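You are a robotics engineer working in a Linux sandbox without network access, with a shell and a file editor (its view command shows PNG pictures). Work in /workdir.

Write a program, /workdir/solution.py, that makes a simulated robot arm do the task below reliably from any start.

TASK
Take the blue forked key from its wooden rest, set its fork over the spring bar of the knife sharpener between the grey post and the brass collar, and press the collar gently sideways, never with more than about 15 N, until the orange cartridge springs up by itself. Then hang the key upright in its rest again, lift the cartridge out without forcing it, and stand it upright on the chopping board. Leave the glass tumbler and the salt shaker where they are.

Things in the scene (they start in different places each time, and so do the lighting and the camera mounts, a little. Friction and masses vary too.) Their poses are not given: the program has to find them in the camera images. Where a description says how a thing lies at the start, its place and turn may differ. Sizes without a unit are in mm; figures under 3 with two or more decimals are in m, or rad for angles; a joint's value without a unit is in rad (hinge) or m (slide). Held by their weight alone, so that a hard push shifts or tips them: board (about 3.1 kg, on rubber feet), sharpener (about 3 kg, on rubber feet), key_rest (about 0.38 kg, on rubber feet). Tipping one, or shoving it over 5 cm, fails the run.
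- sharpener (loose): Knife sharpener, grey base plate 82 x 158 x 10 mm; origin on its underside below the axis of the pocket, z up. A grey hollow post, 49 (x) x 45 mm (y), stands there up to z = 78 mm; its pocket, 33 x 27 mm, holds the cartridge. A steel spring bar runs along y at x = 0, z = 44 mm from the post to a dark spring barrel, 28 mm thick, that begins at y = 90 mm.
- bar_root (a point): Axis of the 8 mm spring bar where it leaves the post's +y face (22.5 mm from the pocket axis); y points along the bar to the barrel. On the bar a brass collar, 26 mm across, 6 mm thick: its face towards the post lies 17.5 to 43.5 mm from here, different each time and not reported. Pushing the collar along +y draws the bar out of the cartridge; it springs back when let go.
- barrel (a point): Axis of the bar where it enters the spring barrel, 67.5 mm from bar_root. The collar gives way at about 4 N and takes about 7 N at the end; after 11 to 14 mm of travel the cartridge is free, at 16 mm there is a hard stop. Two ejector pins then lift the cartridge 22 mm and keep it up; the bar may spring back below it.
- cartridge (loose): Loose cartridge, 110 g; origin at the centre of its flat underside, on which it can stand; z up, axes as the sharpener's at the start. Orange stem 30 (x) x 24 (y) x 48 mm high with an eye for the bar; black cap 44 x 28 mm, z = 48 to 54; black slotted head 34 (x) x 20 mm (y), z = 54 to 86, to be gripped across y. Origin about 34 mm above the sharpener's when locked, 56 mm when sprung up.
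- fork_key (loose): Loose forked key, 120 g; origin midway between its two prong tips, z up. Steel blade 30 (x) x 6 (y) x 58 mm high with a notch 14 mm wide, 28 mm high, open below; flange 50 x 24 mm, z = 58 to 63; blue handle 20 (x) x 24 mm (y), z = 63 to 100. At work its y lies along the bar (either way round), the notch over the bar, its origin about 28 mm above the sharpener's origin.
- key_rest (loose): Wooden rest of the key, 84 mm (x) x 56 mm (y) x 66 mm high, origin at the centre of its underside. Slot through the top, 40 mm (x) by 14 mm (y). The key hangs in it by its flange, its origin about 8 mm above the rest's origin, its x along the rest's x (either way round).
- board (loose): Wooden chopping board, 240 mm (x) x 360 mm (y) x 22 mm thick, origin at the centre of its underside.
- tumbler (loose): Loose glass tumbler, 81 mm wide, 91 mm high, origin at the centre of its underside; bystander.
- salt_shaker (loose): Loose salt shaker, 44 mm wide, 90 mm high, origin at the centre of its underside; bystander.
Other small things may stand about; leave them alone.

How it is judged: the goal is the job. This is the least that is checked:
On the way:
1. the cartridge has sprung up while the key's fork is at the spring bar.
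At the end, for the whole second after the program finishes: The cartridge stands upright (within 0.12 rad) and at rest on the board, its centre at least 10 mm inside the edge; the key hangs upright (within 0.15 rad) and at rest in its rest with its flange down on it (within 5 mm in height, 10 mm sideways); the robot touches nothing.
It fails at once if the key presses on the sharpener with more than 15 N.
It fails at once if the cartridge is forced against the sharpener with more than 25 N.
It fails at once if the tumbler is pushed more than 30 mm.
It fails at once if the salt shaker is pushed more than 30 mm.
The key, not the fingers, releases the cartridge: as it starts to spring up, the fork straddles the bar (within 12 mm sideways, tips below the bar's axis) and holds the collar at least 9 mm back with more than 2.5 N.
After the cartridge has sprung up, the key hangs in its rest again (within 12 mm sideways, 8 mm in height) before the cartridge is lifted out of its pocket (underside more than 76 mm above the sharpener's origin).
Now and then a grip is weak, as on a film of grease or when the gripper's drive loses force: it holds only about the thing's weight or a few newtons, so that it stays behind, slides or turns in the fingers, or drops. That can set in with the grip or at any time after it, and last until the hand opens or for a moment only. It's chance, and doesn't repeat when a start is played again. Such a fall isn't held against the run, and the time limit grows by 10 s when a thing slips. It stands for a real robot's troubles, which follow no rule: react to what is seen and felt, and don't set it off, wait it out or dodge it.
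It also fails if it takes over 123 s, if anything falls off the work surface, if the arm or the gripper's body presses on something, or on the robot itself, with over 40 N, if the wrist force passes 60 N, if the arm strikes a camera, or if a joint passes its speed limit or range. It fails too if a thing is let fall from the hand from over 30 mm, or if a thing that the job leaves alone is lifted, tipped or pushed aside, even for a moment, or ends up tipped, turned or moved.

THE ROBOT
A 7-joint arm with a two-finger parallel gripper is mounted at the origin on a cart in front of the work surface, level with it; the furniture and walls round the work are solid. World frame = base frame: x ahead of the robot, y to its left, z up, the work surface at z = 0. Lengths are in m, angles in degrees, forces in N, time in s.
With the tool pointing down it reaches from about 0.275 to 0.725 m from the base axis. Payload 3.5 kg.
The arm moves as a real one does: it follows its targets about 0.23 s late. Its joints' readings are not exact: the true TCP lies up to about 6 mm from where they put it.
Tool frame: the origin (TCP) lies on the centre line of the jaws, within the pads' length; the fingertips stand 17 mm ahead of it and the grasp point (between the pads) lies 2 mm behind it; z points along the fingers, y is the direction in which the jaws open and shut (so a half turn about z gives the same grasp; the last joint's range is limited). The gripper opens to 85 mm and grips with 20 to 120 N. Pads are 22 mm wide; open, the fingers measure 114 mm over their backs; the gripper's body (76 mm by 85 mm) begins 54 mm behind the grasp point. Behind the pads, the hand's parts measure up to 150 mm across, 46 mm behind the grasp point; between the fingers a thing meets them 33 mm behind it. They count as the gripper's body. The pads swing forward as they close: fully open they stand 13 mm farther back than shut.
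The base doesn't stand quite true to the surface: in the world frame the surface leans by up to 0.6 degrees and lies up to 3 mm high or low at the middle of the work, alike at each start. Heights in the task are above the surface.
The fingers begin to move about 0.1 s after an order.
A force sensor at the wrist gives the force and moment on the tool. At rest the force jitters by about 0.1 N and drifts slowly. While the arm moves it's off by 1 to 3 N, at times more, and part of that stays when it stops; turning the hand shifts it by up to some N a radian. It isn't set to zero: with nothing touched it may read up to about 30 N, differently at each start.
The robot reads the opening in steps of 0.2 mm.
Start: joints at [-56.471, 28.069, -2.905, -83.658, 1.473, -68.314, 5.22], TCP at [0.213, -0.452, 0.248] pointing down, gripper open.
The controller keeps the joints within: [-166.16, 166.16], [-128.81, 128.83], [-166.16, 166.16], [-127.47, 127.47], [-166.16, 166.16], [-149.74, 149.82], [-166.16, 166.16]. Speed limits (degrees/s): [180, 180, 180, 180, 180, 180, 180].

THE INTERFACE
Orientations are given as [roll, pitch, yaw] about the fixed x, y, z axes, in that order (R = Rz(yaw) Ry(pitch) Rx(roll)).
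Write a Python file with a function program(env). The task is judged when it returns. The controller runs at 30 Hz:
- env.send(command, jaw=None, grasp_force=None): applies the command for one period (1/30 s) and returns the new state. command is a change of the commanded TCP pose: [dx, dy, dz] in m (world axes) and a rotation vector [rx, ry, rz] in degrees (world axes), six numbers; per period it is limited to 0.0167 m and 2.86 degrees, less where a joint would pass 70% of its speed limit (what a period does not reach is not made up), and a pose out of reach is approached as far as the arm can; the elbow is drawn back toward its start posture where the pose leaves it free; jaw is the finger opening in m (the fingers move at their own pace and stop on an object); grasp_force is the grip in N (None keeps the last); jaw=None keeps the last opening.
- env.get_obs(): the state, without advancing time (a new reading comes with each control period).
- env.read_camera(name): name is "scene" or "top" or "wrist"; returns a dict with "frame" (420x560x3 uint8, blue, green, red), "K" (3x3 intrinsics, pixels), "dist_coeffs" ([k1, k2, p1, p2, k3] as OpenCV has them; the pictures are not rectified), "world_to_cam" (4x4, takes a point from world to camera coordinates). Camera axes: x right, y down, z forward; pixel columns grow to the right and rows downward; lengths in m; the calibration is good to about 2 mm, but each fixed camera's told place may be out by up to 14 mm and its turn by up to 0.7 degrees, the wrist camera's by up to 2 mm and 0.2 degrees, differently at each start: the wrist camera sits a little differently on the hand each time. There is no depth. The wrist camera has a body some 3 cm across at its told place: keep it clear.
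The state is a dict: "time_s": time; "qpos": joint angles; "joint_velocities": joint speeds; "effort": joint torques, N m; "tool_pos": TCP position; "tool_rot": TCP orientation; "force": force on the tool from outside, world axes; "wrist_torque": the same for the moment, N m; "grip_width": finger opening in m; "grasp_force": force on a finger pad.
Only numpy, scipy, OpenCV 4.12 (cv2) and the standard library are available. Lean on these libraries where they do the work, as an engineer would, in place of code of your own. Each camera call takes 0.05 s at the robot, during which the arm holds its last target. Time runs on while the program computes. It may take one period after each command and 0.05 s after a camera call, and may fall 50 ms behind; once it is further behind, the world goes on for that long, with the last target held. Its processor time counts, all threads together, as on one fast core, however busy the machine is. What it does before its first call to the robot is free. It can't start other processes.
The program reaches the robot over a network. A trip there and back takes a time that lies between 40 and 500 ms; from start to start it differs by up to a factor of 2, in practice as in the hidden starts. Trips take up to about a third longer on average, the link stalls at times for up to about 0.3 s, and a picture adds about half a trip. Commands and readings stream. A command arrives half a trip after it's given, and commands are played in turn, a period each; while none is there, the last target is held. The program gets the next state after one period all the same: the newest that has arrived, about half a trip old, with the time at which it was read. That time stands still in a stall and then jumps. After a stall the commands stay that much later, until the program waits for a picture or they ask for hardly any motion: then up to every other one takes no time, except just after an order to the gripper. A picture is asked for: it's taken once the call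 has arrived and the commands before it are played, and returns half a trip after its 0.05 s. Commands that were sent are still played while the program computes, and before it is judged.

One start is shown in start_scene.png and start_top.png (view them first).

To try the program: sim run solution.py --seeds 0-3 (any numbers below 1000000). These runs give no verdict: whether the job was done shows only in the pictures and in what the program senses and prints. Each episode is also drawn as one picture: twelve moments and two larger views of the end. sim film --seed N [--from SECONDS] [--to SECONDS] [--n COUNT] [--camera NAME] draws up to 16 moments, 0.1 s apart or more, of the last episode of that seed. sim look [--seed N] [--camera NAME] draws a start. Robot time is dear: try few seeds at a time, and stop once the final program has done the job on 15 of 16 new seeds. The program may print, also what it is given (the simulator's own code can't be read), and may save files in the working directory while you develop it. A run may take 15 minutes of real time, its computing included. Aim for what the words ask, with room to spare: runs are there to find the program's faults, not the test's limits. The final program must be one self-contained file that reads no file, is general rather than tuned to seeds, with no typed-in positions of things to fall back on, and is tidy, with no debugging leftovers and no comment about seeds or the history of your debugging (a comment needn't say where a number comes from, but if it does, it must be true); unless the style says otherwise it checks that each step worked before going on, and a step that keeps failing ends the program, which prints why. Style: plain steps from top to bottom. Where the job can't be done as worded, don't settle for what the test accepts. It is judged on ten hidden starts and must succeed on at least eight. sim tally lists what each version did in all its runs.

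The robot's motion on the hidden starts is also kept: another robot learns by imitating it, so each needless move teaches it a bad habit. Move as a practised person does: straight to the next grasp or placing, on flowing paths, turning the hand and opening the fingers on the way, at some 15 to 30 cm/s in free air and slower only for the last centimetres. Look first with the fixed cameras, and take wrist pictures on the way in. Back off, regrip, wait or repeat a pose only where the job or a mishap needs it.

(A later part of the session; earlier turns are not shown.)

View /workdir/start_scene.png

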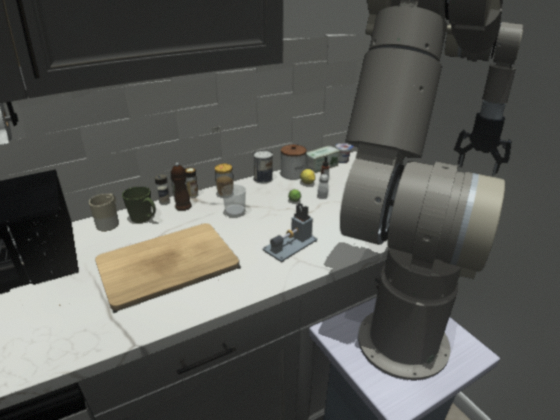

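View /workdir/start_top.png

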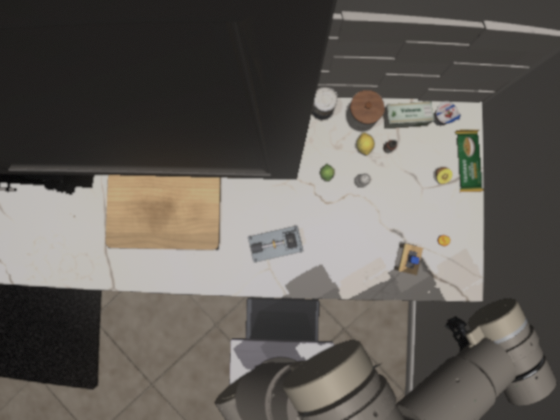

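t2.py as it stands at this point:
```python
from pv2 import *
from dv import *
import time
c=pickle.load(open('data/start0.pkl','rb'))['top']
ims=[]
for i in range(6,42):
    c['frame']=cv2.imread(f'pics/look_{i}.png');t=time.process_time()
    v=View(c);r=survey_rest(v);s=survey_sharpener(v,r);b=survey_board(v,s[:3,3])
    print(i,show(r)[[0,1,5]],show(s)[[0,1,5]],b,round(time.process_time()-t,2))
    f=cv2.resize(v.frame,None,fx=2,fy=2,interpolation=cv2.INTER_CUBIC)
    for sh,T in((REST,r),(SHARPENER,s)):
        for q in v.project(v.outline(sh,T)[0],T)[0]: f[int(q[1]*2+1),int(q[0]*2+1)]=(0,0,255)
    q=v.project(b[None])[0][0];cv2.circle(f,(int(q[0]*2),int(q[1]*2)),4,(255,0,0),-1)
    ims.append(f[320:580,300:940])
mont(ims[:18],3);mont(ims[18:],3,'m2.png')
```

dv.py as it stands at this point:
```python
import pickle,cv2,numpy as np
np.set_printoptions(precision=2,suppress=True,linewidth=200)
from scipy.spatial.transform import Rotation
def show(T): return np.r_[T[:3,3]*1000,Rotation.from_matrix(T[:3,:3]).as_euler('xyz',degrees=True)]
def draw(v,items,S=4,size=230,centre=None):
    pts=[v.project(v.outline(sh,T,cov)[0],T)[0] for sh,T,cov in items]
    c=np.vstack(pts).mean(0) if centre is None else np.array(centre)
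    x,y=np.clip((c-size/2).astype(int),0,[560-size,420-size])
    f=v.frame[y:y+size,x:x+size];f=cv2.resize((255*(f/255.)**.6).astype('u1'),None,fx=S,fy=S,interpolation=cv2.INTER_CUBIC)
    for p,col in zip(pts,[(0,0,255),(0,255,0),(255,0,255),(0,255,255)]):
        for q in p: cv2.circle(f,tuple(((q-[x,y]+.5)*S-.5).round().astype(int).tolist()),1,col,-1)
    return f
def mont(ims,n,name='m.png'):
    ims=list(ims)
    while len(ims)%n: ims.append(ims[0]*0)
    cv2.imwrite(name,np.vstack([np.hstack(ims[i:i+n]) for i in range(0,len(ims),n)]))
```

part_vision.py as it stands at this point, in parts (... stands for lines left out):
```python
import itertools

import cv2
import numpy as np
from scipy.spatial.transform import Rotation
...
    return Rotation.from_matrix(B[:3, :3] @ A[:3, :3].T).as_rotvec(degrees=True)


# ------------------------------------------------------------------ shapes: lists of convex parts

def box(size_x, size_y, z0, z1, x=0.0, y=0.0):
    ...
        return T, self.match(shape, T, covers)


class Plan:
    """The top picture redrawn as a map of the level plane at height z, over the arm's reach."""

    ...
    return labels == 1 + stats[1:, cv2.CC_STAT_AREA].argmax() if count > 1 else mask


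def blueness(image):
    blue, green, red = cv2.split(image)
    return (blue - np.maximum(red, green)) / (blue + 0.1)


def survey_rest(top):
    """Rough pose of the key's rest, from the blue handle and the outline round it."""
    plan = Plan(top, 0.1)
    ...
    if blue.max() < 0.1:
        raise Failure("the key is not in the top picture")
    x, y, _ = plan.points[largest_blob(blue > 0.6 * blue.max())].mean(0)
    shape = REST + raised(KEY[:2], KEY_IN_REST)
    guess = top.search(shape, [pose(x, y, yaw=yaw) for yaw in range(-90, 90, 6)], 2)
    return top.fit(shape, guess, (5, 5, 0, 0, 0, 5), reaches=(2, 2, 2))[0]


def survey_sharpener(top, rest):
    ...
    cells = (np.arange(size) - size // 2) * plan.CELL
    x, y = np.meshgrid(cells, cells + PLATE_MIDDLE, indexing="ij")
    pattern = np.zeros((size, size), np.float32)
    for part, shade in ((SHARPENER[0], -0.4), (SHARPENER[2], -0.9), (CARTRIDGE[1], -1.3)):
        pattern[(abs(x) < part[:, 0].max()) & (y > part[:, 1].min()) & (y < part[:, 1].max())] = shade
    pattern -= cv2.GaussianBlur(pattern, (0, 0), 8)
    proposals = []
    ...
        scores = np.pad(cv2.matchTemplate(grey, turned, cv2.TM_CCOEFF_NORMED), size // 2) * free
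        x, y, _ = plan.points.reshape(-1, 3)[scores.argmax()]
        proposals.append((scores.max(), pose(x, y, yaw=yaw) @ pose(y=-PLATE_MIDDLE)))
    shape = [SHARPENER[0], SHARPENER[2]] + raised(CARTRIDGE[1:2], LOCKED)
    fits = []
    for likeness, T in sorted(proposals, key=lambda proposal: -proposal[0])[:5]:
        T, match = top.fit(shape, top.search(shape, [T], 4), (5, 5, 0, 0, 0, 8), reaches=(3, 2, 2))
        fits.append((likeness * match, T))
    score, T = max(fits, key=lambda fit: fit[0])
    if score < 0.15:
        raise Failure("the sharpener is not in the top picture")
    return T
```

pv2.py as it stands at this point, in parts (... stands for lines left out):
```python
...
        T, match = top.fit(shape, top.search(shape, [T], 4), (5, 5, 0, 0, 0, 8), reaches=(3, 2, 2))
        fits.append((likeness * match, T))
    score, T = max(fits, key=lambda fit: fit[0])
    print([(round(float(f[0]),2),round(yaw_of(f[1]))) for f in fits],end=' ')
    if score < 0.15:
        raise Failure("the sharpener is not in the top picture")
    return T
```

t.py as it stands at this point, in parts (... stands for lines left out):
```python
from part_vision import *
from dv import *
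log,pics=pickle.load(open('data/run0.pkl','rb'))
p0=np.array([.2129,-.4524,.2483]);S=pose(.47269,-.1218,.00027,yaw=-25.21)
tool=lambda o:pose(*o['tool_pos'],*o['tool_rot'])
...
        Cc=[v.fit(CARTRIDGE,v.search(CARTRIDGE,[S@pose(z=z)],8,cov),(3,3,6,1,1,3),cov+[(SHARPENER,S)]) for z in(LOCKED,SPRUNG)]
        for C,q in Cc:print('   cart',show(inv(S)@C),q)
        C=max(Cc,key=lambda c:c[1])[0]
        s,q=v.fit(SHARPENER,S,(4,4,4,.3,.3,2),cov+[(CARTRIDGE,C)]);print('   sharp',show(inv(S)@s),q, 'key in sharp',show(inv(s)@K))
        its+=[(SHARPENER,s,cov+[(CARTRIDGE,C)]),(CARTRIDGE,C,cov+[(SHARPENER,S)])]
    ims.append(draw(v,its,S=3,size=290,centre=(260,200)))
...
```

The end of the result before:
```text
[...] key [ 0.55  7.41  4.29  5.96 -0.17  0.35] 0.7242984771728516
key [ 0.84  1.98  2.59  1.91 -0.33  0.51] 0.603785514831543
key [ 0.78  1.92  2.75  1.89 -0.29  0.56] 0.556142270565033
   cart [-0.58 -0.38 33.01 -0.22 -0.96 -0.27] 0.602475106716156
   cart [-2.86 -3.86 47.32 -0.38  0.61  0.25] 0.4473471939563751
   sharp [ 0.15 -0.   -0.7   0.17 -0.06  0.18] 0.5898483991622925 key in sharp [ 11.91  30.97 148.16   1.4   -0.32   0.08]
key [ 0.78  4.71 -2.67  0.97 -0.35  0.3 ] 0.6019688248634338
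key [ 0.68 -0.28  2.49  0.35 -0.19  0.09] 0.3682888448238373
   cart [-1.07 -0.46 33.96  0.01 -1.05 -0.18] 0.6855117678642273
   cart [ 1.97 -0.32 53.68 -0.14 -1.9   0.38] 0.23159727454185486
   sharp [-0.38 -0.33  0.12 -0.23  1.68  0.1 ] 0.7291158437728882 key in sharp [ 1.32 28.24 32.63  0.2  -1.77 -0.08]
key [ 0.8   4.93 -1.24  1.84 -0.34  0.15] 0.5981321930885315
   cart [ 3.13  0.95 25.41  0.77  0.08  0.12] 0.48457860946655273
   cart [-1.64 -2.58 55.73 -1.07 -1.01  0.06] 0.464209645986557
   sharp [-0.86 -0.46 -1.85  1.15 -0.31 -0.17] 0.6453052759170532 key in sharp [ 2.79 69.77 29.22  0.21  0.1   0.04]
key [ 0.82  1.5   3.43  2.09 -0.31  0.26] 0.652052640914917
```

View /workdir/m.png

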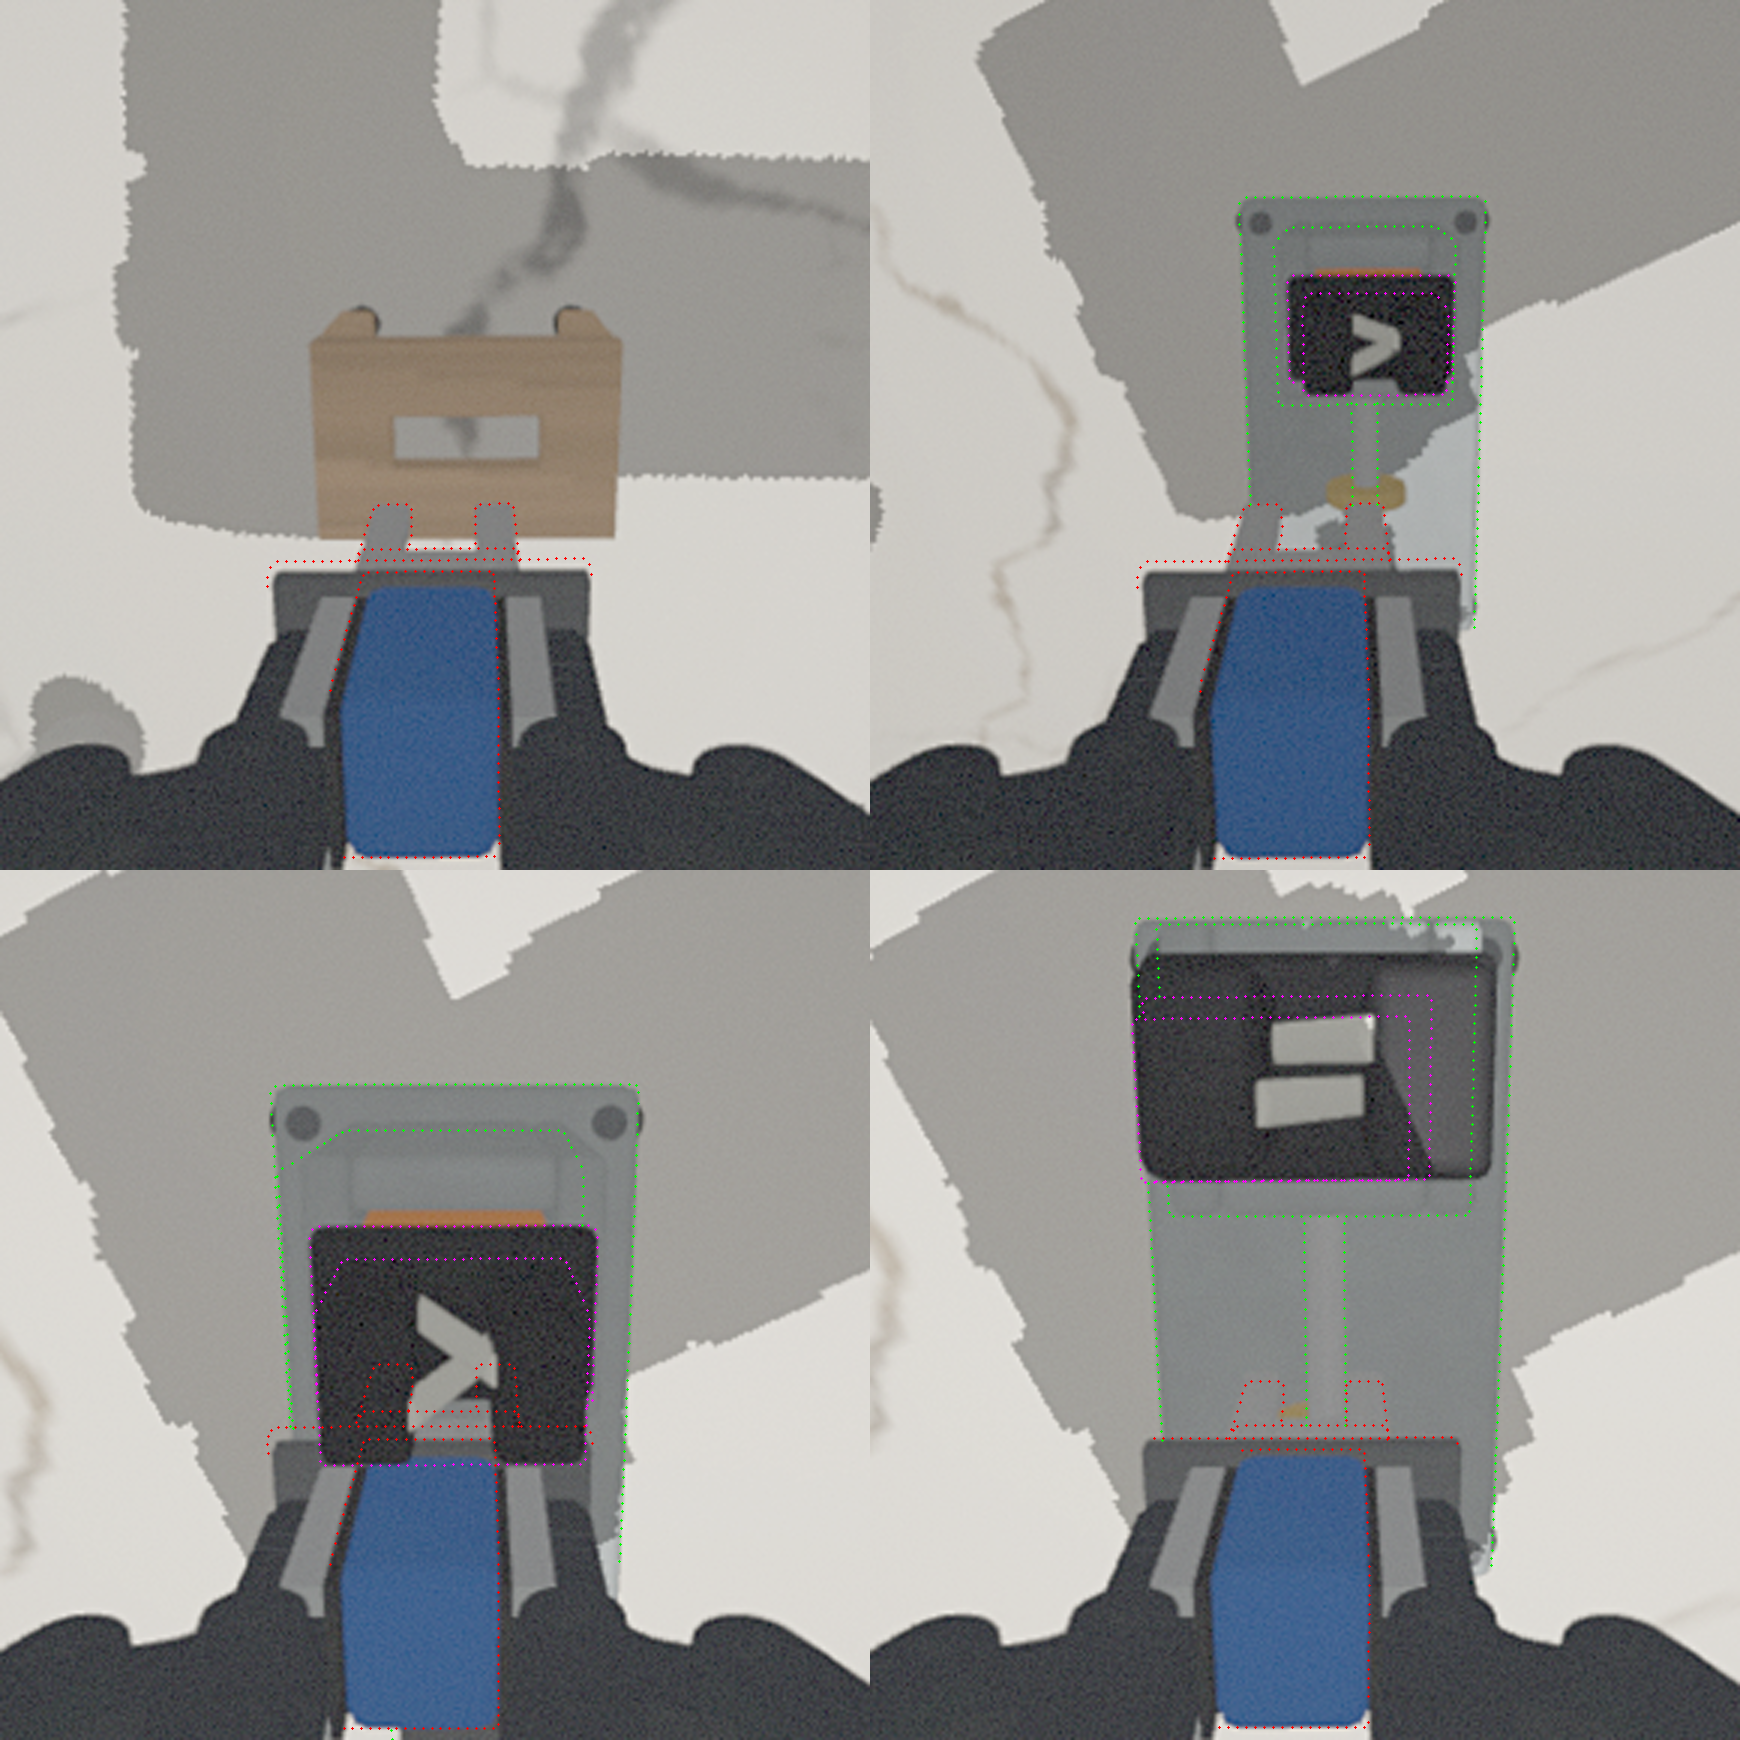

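```bash
cd /workdir; python3 - <<'E'
s=open('part_vision.py').read()
a=s.index('# ------------------------------------------------------------------ shapes');b=s.index('class Plan')
s=s[:a]+'''# ------------------------------------------------------------------ shapes: lists of convex parts, sizes in mm

Part = namedtuple("Part", "corners colour")


def box(colour, size_x, size_y, z0, z1, x=0.0, y=0.0, bevel=0.0):
    half = np.array([size_x, size_y, z1 - z0]) / 2
    corners = [np.multiply(signs, half - bevel * (1 - axis)) for signs in itertools.product((-1, 1), repeat=3) for axis in np.eye(3)]
    return Part((np.unique(corners, axis=0) + [x, y, (z0 + z1) / 2]) * MM, colour)


def rod(colour, diameter, y0, y1, z=44.0):
    angles = np.linspace(0, 2 * np.pi, 16, endpoint=False)
    return Part(np.array([(diameter / 2 * np.cos(a), y, z + diameter / 2 * np.sin(a)) for a in angles for y in (y0, y1)]) * MM, colour)


def raised(shape, height):
    return [Part(part.corners + UP * height, part.colour) for part in shape]


HANDLE, FLANGE = box("blue", 20, 24, 63, 100, bevel=1.2), box("dark", 50, 24, 58, 63)
KEY = [HANDLE, FLANGE, box("steel", 30, 6, 28, 58), box("steel", 8, 6, 0, 29, x=-11), box("steel", 8, 6, 0, 29, x=11)]
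REST = [box("wood", 84, 56, 58, 66)]
STEM, CAP = box("orange", 30, 24, 0, 48), box("black", 44, 28, 48, 54, bevel=0.8)
CARTRIDGE = [STEM, CAP, box("black", 34, 20, 54, 86, bevel=0.8)]
PLATE, BARREL = box("grey", 82, 158, 0, 10, y=PLATE_MIDDLE / MM), rod("dark", 28, 90, 122)
SHARPENER = [PLATE, BARREL, box("grey", 49, 45, 10, 78), rod("steel", 8, 22.5, 90)]
COLLAR = [rod("brass", 26, 0, 6)]


def hand_shape(opening):
    """The fingers and their linkage in the tool frame, for what they hide."""
    side = opening / MM / 2 + 8
    return [box("hand", 23, 15, -22, 18, y=-side), box("hand", 23, 15, -22, 18, y=side), box("hand", 40, 150, -60, -30),
            box("hand", 38, 45, -40, -12, y=-side - 16), box("hand", 38, 45, -40, -12, y=side + 16)]


# ------------------------------------------------------------------ vision

def blueness(image):
    blue, green, red = cv2.split(image)
    return (blue - np.maximum(red, green)) / (blue + 0.1)


def ramp(values, low, high):
    return np.clip((values - low) / (high - low), 0, 1)


class View:
    """One picture, with its geometry, edge map and colour maps."""

    def __init__(self, shot):
        self.frame = shot["frame"]
        self.K = np.asarray(shot["K"], float)
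        self.dist = np.asarray(shot["dist_coeffs"], float)
        self.camera = inv(shot["world_to_cam"])
        self.smooth = cv2.GaussianBlur(self.frame.astype(np.float32), (0, 0), 0.8)
        dx = cv2.Sobel(self.smooth, -1, 1, 0, scale=1 / 8)
        dy = cv2.Sobel(self.smooth, -1, 0, 1, scale=1 / 8)
        self.tensor = cv2.merge([cv2.transform(product, np.ones((1, 3))) for product in (dx * dx, dx * dy, dy * dy)])
        image = self.smooth / np.float32(np.percentile(self.smooth[::8, ::8, 1], 90))
        blue, green, red = cv2.split(image)
        self.colours = {"blue": ramp(blueness(image), 0.1, 0.25),
                        "orange": ramp((red - green) / (red + 0.1), 0.25, 0.4),
                        "brass": ramp((np.minimum(red, green) - blue) / (green + 0.1), 0.1, 0.3),
                        "black": ramp(np.maximum(green, red), 0.45, 0.3)}

    def project(self, points, T=np.eye(4)):
        """Pixels of points given in frame T, and their derivatives by those points."""
        to_camera = inv(self.camera) @ T
        pixels, jacobian = cv2.projectPoints(apply(to_camera, points), np.zeros(3), np.zeros(3), self.K, self.dist)
        return pixels[:, 0], jacobian[:, 3:6].reshape(-1, 2, 3) @ to_camera[:3, :3]

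    def on_plane(self, pixels, z):
        """Where the rays through the pixels meet the level plane at height z."""
        flat = cv2.undistortPoints(np.asarray(pixels, float).reshape(-1, 1, 2), self.K, self.dist)[:, 0]
        rays = np.c_[flat, np.ones(len(flat))] @ self.camera[:3, :3].T
        return self.camera[:3, 3] + rays * ((z - self.camera[2, 3]) / rays[:, 2:])

    def crossings(self, points, shape, T):
        """For each part and world point: does the line of sight cross the part's bounds, and does it before the point."""
        to_part = inv(T)
        eye = apply(to_part, self.camera[:3, 3])
        rays = apply(to_part, points) - eye + 1e-12
        bounds = np.array([(part.corners.min(0) + 0.3 * MM, part.corners.max(0) - 0.3 * MM) for part in shape])
        ends = (bounds[:, :, None] - eye) / rays
        enter, leave = ends.min(1).max(2), ends.max(1).min(2)
        crossed = (enter < leave) & (leave > 0)
        return crossed, crossed & (enter < 1)

    def outline(self, shape, T, covers=(), spacing=3.0):
        """Visible points on the outlines of a shape's parts, their outward normals in the picture, and their colours."""
        starts, ends, sides, owners = [], [], [], []
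        for index, part in enumerate(shape):
            pixels = self.project(part.corners, T)[0]
            hull = cv2.convexHull(pixels.astype(np.float32), returnPoints=False).ravel()
            following = np.roll(hull, -1)
            starts.append(part.corners[hull])
            ends.append(part.corners[following])
            sides.append(pixels[following] - pixels[hull])
            owners.append(np.full(len(hull), index))
        starts, ends, sides, owners = map(np.concatenate, (starts, ends, sides, owners))
        lengths = np.hypot(*sides.T) + 1e-9
        counts = np.clip(np.round(lengths / spacing), 0, 200).astype(int)
        side = np.repeat(np.arange(len(counts)), counts)
        if len(side) == 0:
            return np.zeros((0, 3)), np.zeros((0, 2)), np.zeros(0, str)
        share = (np.arange(len(side)) - (np.cumsum(counts) - counts)[side] + 0.5) / counts[side]
        points = starts[side] + share[:, None] * (ends - starts)[side]
        normals, owners = (sides[:, ::-1] * [1, -1] / lengths[:, None])[side], owners[side]
        colours = np.array([part.colour for part in shape])

        pixels, world = self.project(points, T)[0], apply(T, points)
        seen = np.all((pixels > 3) & (pixels < np.array(self.frame.shape[1::-1]) - 4), axis=1)
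        crossed, hidden = self.crossings(world, shape, T)
        blended = crossed & (colours[:, None] == colours[owners])
        seen &= ~np.any((hidden | blended) & (np.arange(len(shape))[:, None] != owners), axis=0)
        for cover in covers:
            seen &= ~self.crossings(world, *cover)[1].any(0)
        return points[seen], normals[seen], colours[owners][seen]

    def edges(self, pixels, normals, colours, interpolation=cv2.INTER_LINEAR):
        """At pixels (n x m x 2): the gradient along the normals, and how like an edge of that colour it is, 0 to 1."""
        xx, xy, yy = cv2.split(cv2.remap(self.tensor, pixels.astype(np.float32), None, interpolation))
        nx, ny = normals.astype(np.float32).T[:, :, None]
        across = nx * nx * xx + 2 * nx * ny * xy + ny * ny * yy
        across, along = np.sqrt(np.maximum([across, xx + yy - across], 0))
        merit = np.tanh(np.maximum(across - 2 * along - 0.5, 0) / 4)
        for colour, image in self.colours.items():
            rows = colours == colour
            if rows.any():
                inside, outside = (cv2.remap(image, (pixels[rows] + offset * normals[rows, None]).astype(np.float32), None,
                                             cv2.INTER_LINEAR) for offset in (-2, 2))
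                merit[rows] *= 0.2 + 0.8 * (inside if colour == "black" else np.maximum(inside - outside, 0))
        return across, merit

    def match(self, shape, T, covers=()):
        """How well a shape's outline lies on edges, 0 to 1."""
        points, normals, colours = self.outline(shape, T, covers)
        if len(points) < 10:
            return 0.0
        return float(self.edges(self.project(points, T)[0][:, None], normals, colours)[1].mean())

    def slide(self, shape, guess, reach, covers=()):
        """Slide a guessed pose over the picture by up to `reach` pixels; returns the best pose and its match."""
        points, normals, colours = self.outline(shape, guess, covers, spacing=5.0)
        if len(points) < 10:
            return guess, 0.0
        steps = np.arange(-reach, reach + 0.1, 2.0)
        shifts = np.stack(np.meshgrid(steps, steps), -1).reshape(-1, 2)
        pixels = self.project(points, guess)[0]
        scores = self.edges(pixels[:, None] + shifts, normals, colours)[1].mean(0)
        centre = pixels.mean(0)
        before, after = self.on_plane([centre, centre + shifts[scores.argmax()]], apply(guess, points)[:, 2].mean())
        return shifted(guess, after - before), scores.max()

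    def fit(self, shape, guess, doubt, covers=(), reaches=(4, 3, 2, 2)):
        """Pull a shape's outline onto the picture's edges; returns the pose and its match.

        doubt: how far the guess may be out along (mm) and about (degrees) its own x, y, z.
        """
        scale = np.r_[np.multiply(doubt[:3], MM), np.radians(doubt[3:])]
        T, total = guess.copy(), np.zeros(6)
        for reach in reaches:
            points, normals, colours = self.outline(shape, T, covers)
            if len(points) < 10:
                return guess, 0.0
            pixels, by_point = self.project(points, T)
            steps = np.arange(-reach, reach + 0.1, 0.25)
            across, merit = self.edges(pixels[:, None] + steps[:, None] * normals[:, None], normals, colours, cv2.INTER_CUBIC)
            merit = merit[:, 1:-1] * (across[:, 1:-1] >= across[:, :-2]) * (across[:, 1:-1] > across[:, 2:])
            choice = (merit * np.exp(-0.5 * (steps[1:-1] / reach) ** 2)).argmax(1)
            gaps, trust = steps[1:-1][choice], merit[np.arange(len(choice)), choice]
            push = np.einsum("ni,nij->nj", normals, by_point)
            J = np.c_[push, np.cross(points, push)] * scale
            step = np.zeros(6)
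            for _ in range(5):
                weights = trust / (1 + ((gaps - J @ step) / (0.3 * reach)) ** 2)
                step = np.linalg.solve(J.T @ (J * weights[:, None]) + np.eye(6), J.T @ (weights * gaps) - total)
            total += step
            T = T @ pose(*(step * scale)[:3], *np.degrees((step * scale)[3:]))
        return T, self.match(shape, T, covers)

    def locate(self, shape, guesses, reach, doubt, covers=(), finalists=1):
        """Slide all the guesses, fit the best few; returns the best pose and its match."""
        slid = sorted((self.slide(shape, guess, reach, covers) for guess in guesses), key=lambda found: -found[1])
        return max((self.fit(shape, T, doubt, covers) for T, _ in slid[:finalists]), key=lambda found: found[1])


'''+s[b:]
a=s.index('def blueness(image):',s.index('class Plan'));b=s.index('def survey_rest')
s=s[:a]+s[b:]
s=s.replace('''    shape = REST + raised(KEY[:2], KEY_IN_REST)
    guess = top.search(shape, [pose(x, y, yaw=yaw) for yaw in range(-90, 90, 6)], 2)
    return top.fit(shape, guess, (5, 5, 0, 0, 0, 5), reaches=(2, 2, 2))[0]
''','''    guesses = [pose(x, y, yaw=yaw) for yaw in range(-90, 90, 6)]
    return top.locate(REST + raised([HANDLE, FLANGE], KEY_IN_REST), guesses, 2, (5, 5, 0, 0, 0, 5))[0]
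''')
s=s.replace('''((SHARPENER[0], -0.4), (SHARPENER[2], -0.9), (CARTRIDGE[1], -1.3)):
        pattern[(abs(x) < part[:, 0].max()) & (y > part[:, 1].min()) & (y < part[:, 1].max())] = shade''','''((PLATE, -0.4), (BARREL, -0.9), (CAP, -1.3)):
        low, high = part.corners.min(0), part.corners.max(0)
        pattern[(abs(x) < high[0]) & (y > low[1]) & (y < high[1])] = shade''')
s=s.replace("shape = [SHARPENER[0], SHARPENER[2]] + raised(CARTRIDGE[1:2], LOCKED)","shape = [PLATE, BARREL] + raised([CAP], LOCKED)")
s=s.replace("top.fit(shape, top.search(shape, [T], 4), (5, 5, 0, 0, 0, 8), reaches=(3, 2, 2))","top.locate(shape, [T], 4, (5, 5, 0, 0, 0, 8))")
s=s.replace("import itertools\n","import itertools\nfrom collections import namedtuple\n")
open('part_vision.py','w').write(s)
s=s.replace("    if score < 0.15:","    print([(round(float(f[0]),2),round(yaw_of(f[1]))) for f in fits],end=' ')\n    if score < 0.15:")
open('pv2.py','w').write(s)
E
python3 t2.py
cat > t.py <<'E'
from part_vision import *
from dv import *
import time
log,pics=pickle.load(open('data/run0.pkl','rb'))
p0=np.array([.2129,-.4524,.2483]);S=pose(.47269,-.1218,.00027,yaw=-25.21)
tool=lambda o:pose(*o['tool_pos'],*o['tool_rot'])
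M=inv(tool(log[0][1]))@inv(pics[0][1]['world_to_cam'])
G=pose(z=.084,roll=180,yaw=-90);ims=[]
for n,c,o,k in pics[3:]:
    v=View(c);T=v.camera@inv(M);cov=[(hand_shape(o['grip_width']),T)];t=time.process_time()
    K,q=v.locate(KEY,[T@pose(z=dz,pitch=p)@inv(G) for dz in(0,.007,.014) for p in range(-32,33,8)],12,(3,5,5,5,.3,1),cov,3);print('key',show(inv(T@inv(G))@K),q,time.process_time()-t)
    K,q=v.locate(KEY,[T@inv(G)],8,(3,3,2,.3,.1,1),cov);print('key',show(inv(T@inv(G))@K),q)
    its=[(KEY,K,cov)]
    if 300<k<620 or k==pics[5][3] or k==pics[-1][3]:
        if k!=pics[-1][3]:cov=cov+[(KEY,K)]
        Cc=[v.locate(CARTRIDGE,[S@pose(z=z)],10,(3,3,4,2,2,3),cov+[(SHARPENER,S)]) for z in(LOCKED,SPRUNG)]
        for C,q in Cc:print('   cart',show(inv(S)@C),q)
        C=max(Cc,key=lambda c:c[1])[0]
        s,q=v.fit(SHARPENER,S,(4,4,4,.3,.3,2),cov+[(CARTRIDGE,C)]);print('   sharp',show(inv(S)@s),q, 'key in sharp',show(inv(s)@K))
        its+=[(SHARPENER,s,cov+[(CARTRIDGE,C)]),(CARTRIDGE,C,cov+[(SHARPENER,S)])]
        Co,q=v.locate(COLLAR,[s@pose(y=y*MM) for y in range(38,69,2)],0,(0,3,0,0,0,0),cov);print('   collar',show(inv(s)@Co),q)
        its+=[(COLLAR,Co,cov)]
    ims.append(draw(v,its,S=3,size=290,centre=(260,200)))
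mont([ims[i] for i in(1,2,5,8)],2)
E
python3 t.py
```

View /workdir/m.png

```text
[(0.71, -26), (0.71, -26), (0.22, 155), (0.23, 153), (0.21, 151)] 6 [ 498.95 -343.36  -23.26] [ 472.26 -118.84  -25.77] [0.47 0.33 0.02] 1.09
[(0.57, 24), (0.54, 24), (0.36, -156), (0.35, -156), (0.09, -129)] 7 [ 502.7  -440.89    3.46] [ 626.55 -168.42   23.88] [0.5  0.21 0.02] 1.09
[(0.65, -20), (0.42, 160), (0.54, -20), (0.53, -21), (0.39, 160)] 8 [ 571.88 -317.41  -14.26] [ 477.95 -118.6   -19.94] [0.48 0.17 0.02] 0.32
[(0.63, 5), (0.61, 5), (0.45, -175), (0.43, -175), (0.16, -172)] 9 [ 570.26 -409.98    2.38] [ 515.64 -178.49    5.15] [0.49 0.32 0.02] 0.53
[(0.66, -20), (0.22, 159), (0.28, -6), (0.22, 157), (0.21, 161)] 10 [ 469.69 -387.62   -0.69] [ 517.26 -163.45  -20.45] [0.52 0.22 0.02] 0.47
[(0.74, -10), (0.6, -11), (0.44, 170), (0.58, -10), (0.4, 169)] 11 [ 553.71 -319.08  -11.18] [488.15  -4.96 -10.35] [0.48 0.28 0.02] 0.39
[(0.54, -8), (0.44, 172), (0.48, -7), (0.45, -8), (0.37, 171)] 12 [ 466.49 -370.06   14.42] [ 625.93 -162.78   -8.06] [0.49 0.25 0.02] 0.54
[(0.63, -13), (0.61, -14), (0.44, 167), (0.22, 165), (0.21, 170)] 13 [ 500.16 -340.22   -8.53] [459.26 -81.83 -13.21] [0.47 0.32 0.02] 0.52
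[(0.7, 16), (0.66, 16), (0.44, -163), (0.43, -164), (0.18, -160)] 14 [ 447.87 -363.98   -8.49] [478.55  -7.58  16.35] [0.44 0.32 0.02] 0.51
[(0.62, 14), (0.43, -167), (0.56, 14), (0.43, -166), (0.06, -52)] 15 [ 551.72 -266.6   -21.29] [ 448.34 -197.64   13.66] [0.44 0.15 0.02] 0.37
[(0.57, -17), (0.55, -16), (0.38, 163), (0.37, 164), (0.05, 80)] 16 [ 484.61 -316.56   -6.25] [ 471.91 -192.31  -16.63] [0.44 0.27 0.02] 0.3
[(0.57, -26), (0.54, -26), (0.43, 154), (0.42, 155), (0.39, -17)] 17 [ 415.16 -429.75    0.61] [ 546.45 -176.67  -25.62] [0.47 0.21 0.02] 0.39
[(0.63, -18), (0.57, -18), (0.43, 161), (0.38, 161), (0.31, 154)] 18 [ 424.02 -250.29    0.53] [ 542.5  -170.17  -18.35] [0.51 0.33 0.02] 0.68
[(0.47, -12), (0.41, -11), (0.33, 169), (0.02, -71), (0.4, -12)] 19 [ 648.77 -255.89   15.5 ] [ 610.64 -125.27  -11.59] [0.54 0.26 0.02] 0.6
[(0.54, 20), (0.33, 8), (0.48, 21), (0.16, -158), (0.02, -78)] 20 [ 552.84 -259.1   -18.22] [480.83 -56.62  20.36] [0.47 0.28 0.02] 0.71
[(0.6, -23), (0.56, -23), (0.45, 157), (0.43, 156), (0.35, 164)] 21 [ 514.92 -333.46   15.55] [ 445.53 -142.92  -22.6 ] [0.44 0.32 0.02] 0.38
[(0.58, -8), (0.41, 172), (0.52, -7), (0.21, 166), (0.21, 173)] 22 [ 415.89 -257.96    9.36] [ 554.21 -231.67   -7.62] [0.5  0.12 0.02] 0.43
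[(0.52, -6), (0.44, 174), (0.49, -5), (0.41, 175), (0.02, 40)] 23 [ 427.25 -254.63    6.66] [ 553.38 -188.01   -5.75] [0.52 0.3  0.02] 0.55
[(0.51, -22), (0.35, 158), (0.03, -60), (0.43, -21), (0.03, -73)] 24 [ 591.   -237.91    9.45] [ 434.1  -202.06  -21.65] [0.44 0.22 0.02] 0.59
[(0.69, -22), (0.46, 158), (0.57, -22), (0.57, -21), (0.43, 158)] 25 [ 371.97 -251.03   -5.23] [ 504.23 -174.31  -21.78] [0.47 0.25 0.02] 0.52
[(0.52, 2), (0.34, -9), (0.47, 2), (0.02, -100), (0.02, -83)] 26 [ 412.09 -188.35   -9.23] [540.98 -27.82   2.31] [0.52 0.25 0.02] 0.48
[(0.58, -22), (0.53, -23), (0.41, 158), (0.39, 157), (0.26, -7)] 27 [ 517.53 -263.61    6.18] [ 478.38 -147.83  -22.35] [0.46 0.31 0.02] 0.66
[(0.58, 7), (0.54, 7), (0.42, -173), (0.39, -173), (0.04, -59)] 28 [ 416.67 -379.31  -20.53] [ 455.11 -224.73    6.91] [0.45 0.2  0.02] 0.37
[(0.64, -22), (0.54, -22), (0.42, 159), (0.34, -8), (0.39, 158)] 29 [ 461.15 -312.6   -10.56] [ 460.82 -149.91  -21.52] [0.46 0.2  0.02] 0.48
[(0.57, 0), (0.4, -179), (0.51, 1), (0.5, -1), (0.37, 179)] 30 [ 590.01 -354.53   -4.88] [ 556.18 -197.01   -0.43] [0.5  0.16 0.02] 0.43
[(0.41, -8), (0.33, 171), (0.25, 3), (0.21, -179), (0.22, 8)] 31 [ 541.49 -359.64   15.71] [ 582.02 -240.88   -8.34] [0.51 0.25 0.02] 0.51
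[(0.55, 11), (0.44, -169), (0.5, 11), (0.4, -169), (0.37, -170)] 32 [ 488.   -245.33   -7.5 ] [ 527.83 -124.91   10.73] [0.49 0.28 0.02] 0.54
[(0.62, -10), (0.41, 170), (0.53, -10), (0.49, -10), (0.38, 170)] 33 [ 592.41 -288.33  -17.02] [ 465.77 -193.64  -10.21] [0.51 0.32 0.02] 0.55
[(0.58, -23), (0.55, -24), (0.42, 157), (0.41, 156), (0.45, -18)] 34 [ 402.69 -221.97   15.21] [ 580.36 -140.38  -23.45] [0.47 0.32 0.02] 0.4
[(0.65, -12), (0.43, 168), (0.57, -13), (0.4, 168), (0.06, 105)] 35 [ 420.75 -402.29    4.77] [ 433.44 -214.82  -12.33] [0.46 0.2  0.02] 0.48
[(0.48, 3), (0.47, 4), (0.31, -177), (0.11, -111), (0.09, 164)] 36 [ 436.26 -388.31    5.46] [ 607.56 -191.4     3.4 ] [0.53 0.19 0.02] 0.45
[(0.52, -2), (0.5, -2), (0.39, 178), (0.39, 179), (0.07, -63)] 37 [ 556.42 -329.85   23.  ] [ 514.85 -145.82   -1.5 ] [0.48 0.31 0.02] 0.67
[(0.71, -9), (0.58, -10), (0.59, -9), (0.21, 170), (0.2, 167)] 38 [ 459.49 -243.8     1.04] [482.76  29.38  -9.08] [0.47 0.3  0.02] 0.41
[(0.61, -13), (0.21, 166), (0.2, 168), (0.21, 165), (0.53, -13)] 39 [ 556.36 -311.92  -20.04] [529.99 -59.83 -12.51] [0.49 0.24 0.02] 0.7
[(0.68, 9), (0.56, 9), (0.44, -171), (0.53, 10), (0.4, -170)] 40 [ 545.33 -364.45    8.42] [488.15  27.45   9.44] [0.46 0.34 0.02] 0.46
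[(0.59, 22), (0.52, 23), (0.38, -158), (0.47, 22), (0.35, -157)] 41 [ 576.64 -384.4   -16.5 ] [529.91 -22.59  22.34] [0.48 0.36 0.02] 0.39
key [ 0.36 33.96 -3.29 23.92 -0.08  0.17] 0.7842495441436768 0.19338450899999993
key [ 0.16  3.01 -1.17 -0.1  -0.01  0.41] 0.563669741153717
key [ 0.94  2.8  -1.18 -0.36 -0.48  0.13] 0.8038880825042725 0.166020434
key [ 0.44  2.93 -1.   -0.16 -0.1   0.23] 0.7857224941253662
key [ 0.34 33.65 -2.39 23.99 -0.08  0.19] 0.7516124248504639 0.16227658299999992
key [ 0.28  2.72 -0.61 -0.2  -0.06  0.38] 0.7421448230743408
   cart [-0.92 -0.84 32.96 -0.65 -0.59 -0.1 ] 0.8838712573051453
   cart [-1.16 -0.32 46.06  1.68  0.42  0.05] 0.7802738547325134
   sharp [ 0.15  0.09  0.02  0.02 -0.09  0.18] 0.8273754119873047 key in sharp [ 11.49  31.27 144.14  -0.53  -0.06  -0.1 ]
   collar [-0.   56.46  0.   -0.    0.    0.  ] 0.5397655963897705
key [ 0.35 33.74 -2.47 24.03 -0.08  0.19] 0.7546214461326599 0.17675314799999997
key [ 0.22  3.21 -1.45 -0.03 -0.03  0.45] 0.6365171074867249
key [ 0.34 34.23 -8.9  21.97 -0.11  0.15] 0.6914229393005371 0.17044963099999988
key [ 0.24  3.03 -1.33 -0.17 -0.02  0.1 ] 0.40057435631752014
   cart [-1.09 -1.26 34.5  -0.61 -1.01 -0.12] 0.8932027220726013
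   cart [ 2.22 -4.75 54.64 -0.26 -2.14 -0.33] 0.5187512040138245
   sharp [-0.57 -0.19 -0.93  0.01 -0.   -0.1 ] 0.8889815807342529 key in sharp [ 1.91 31.54 29.67 -0.57  0.08  0.14]
   collar [ 0. 38.  0.  0.  0. -0.] 0.0
key [ 0.32 48.   -0.71 32.14 -0.05  0.09] 0.7964479923248291 0.1684091969999999
key [ 0.23  2.56 -0.86 -0.24 -0.03  0.15] 0.6458950638771057
   cart [ 1.06 -3.65 36.6  -1.35  0.02  0.09] 0.48575061559677124
   cart [-2.02 -3.15 55.9   0.84 -0.67 -0.06] 0.9668717384338379
   sharp [-0.69 -0.22 -0.77  0.02 -0.2   0.01] 0.785737931728363 key in sharp [ 2.18 66.56 29.94 -0.74  0.29 -0.14]
   collar [-0.   58.45 -0.    0.    0.    0.  ] 0.07164152711629868
key [ 0.91  2.71 -1.29 -0.5  -0.48  0.25] 0.8276717066764832 0.19508953400000006
key [ 0.42  2.84 -1.03 -0.24 -0.1   0.28] 0.79301917552948
key [ 0.35  9.18  0.74  6.37 -0.39  0.08] 0.6769101023674011 0.18911155400000013
key [-0.08  2.36  0.17 -0.09 -0.05  0.1 ] 0.6438983678817749
key [  4.52  30.77 -10.48  16.1   -0.17   0.58] 0.2752012610435486 0.20361033799999984
key [ 3.92  3.14  0.13 -0.01 -0.    0.44] 0.17448128759860992
   cart [-6.92 -2.78 44.32 -1.1  -0.51  0.58] 0.7715164422988892
   cart [-4.45 -2.12 52.82  0.4  -0.43 -0.05] 0.8836097717285156
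   sharp [-1.95 -0.33 -1.36  0.25 -0.59 -0.03] 0.8164045214653015 key in sharp [ 13.21 -11.26 119.8   -0.18   0.3   84.01]
   collar [-0.   56.86  0.   -0.    0.    0.  ] 0.6239094734191895
```

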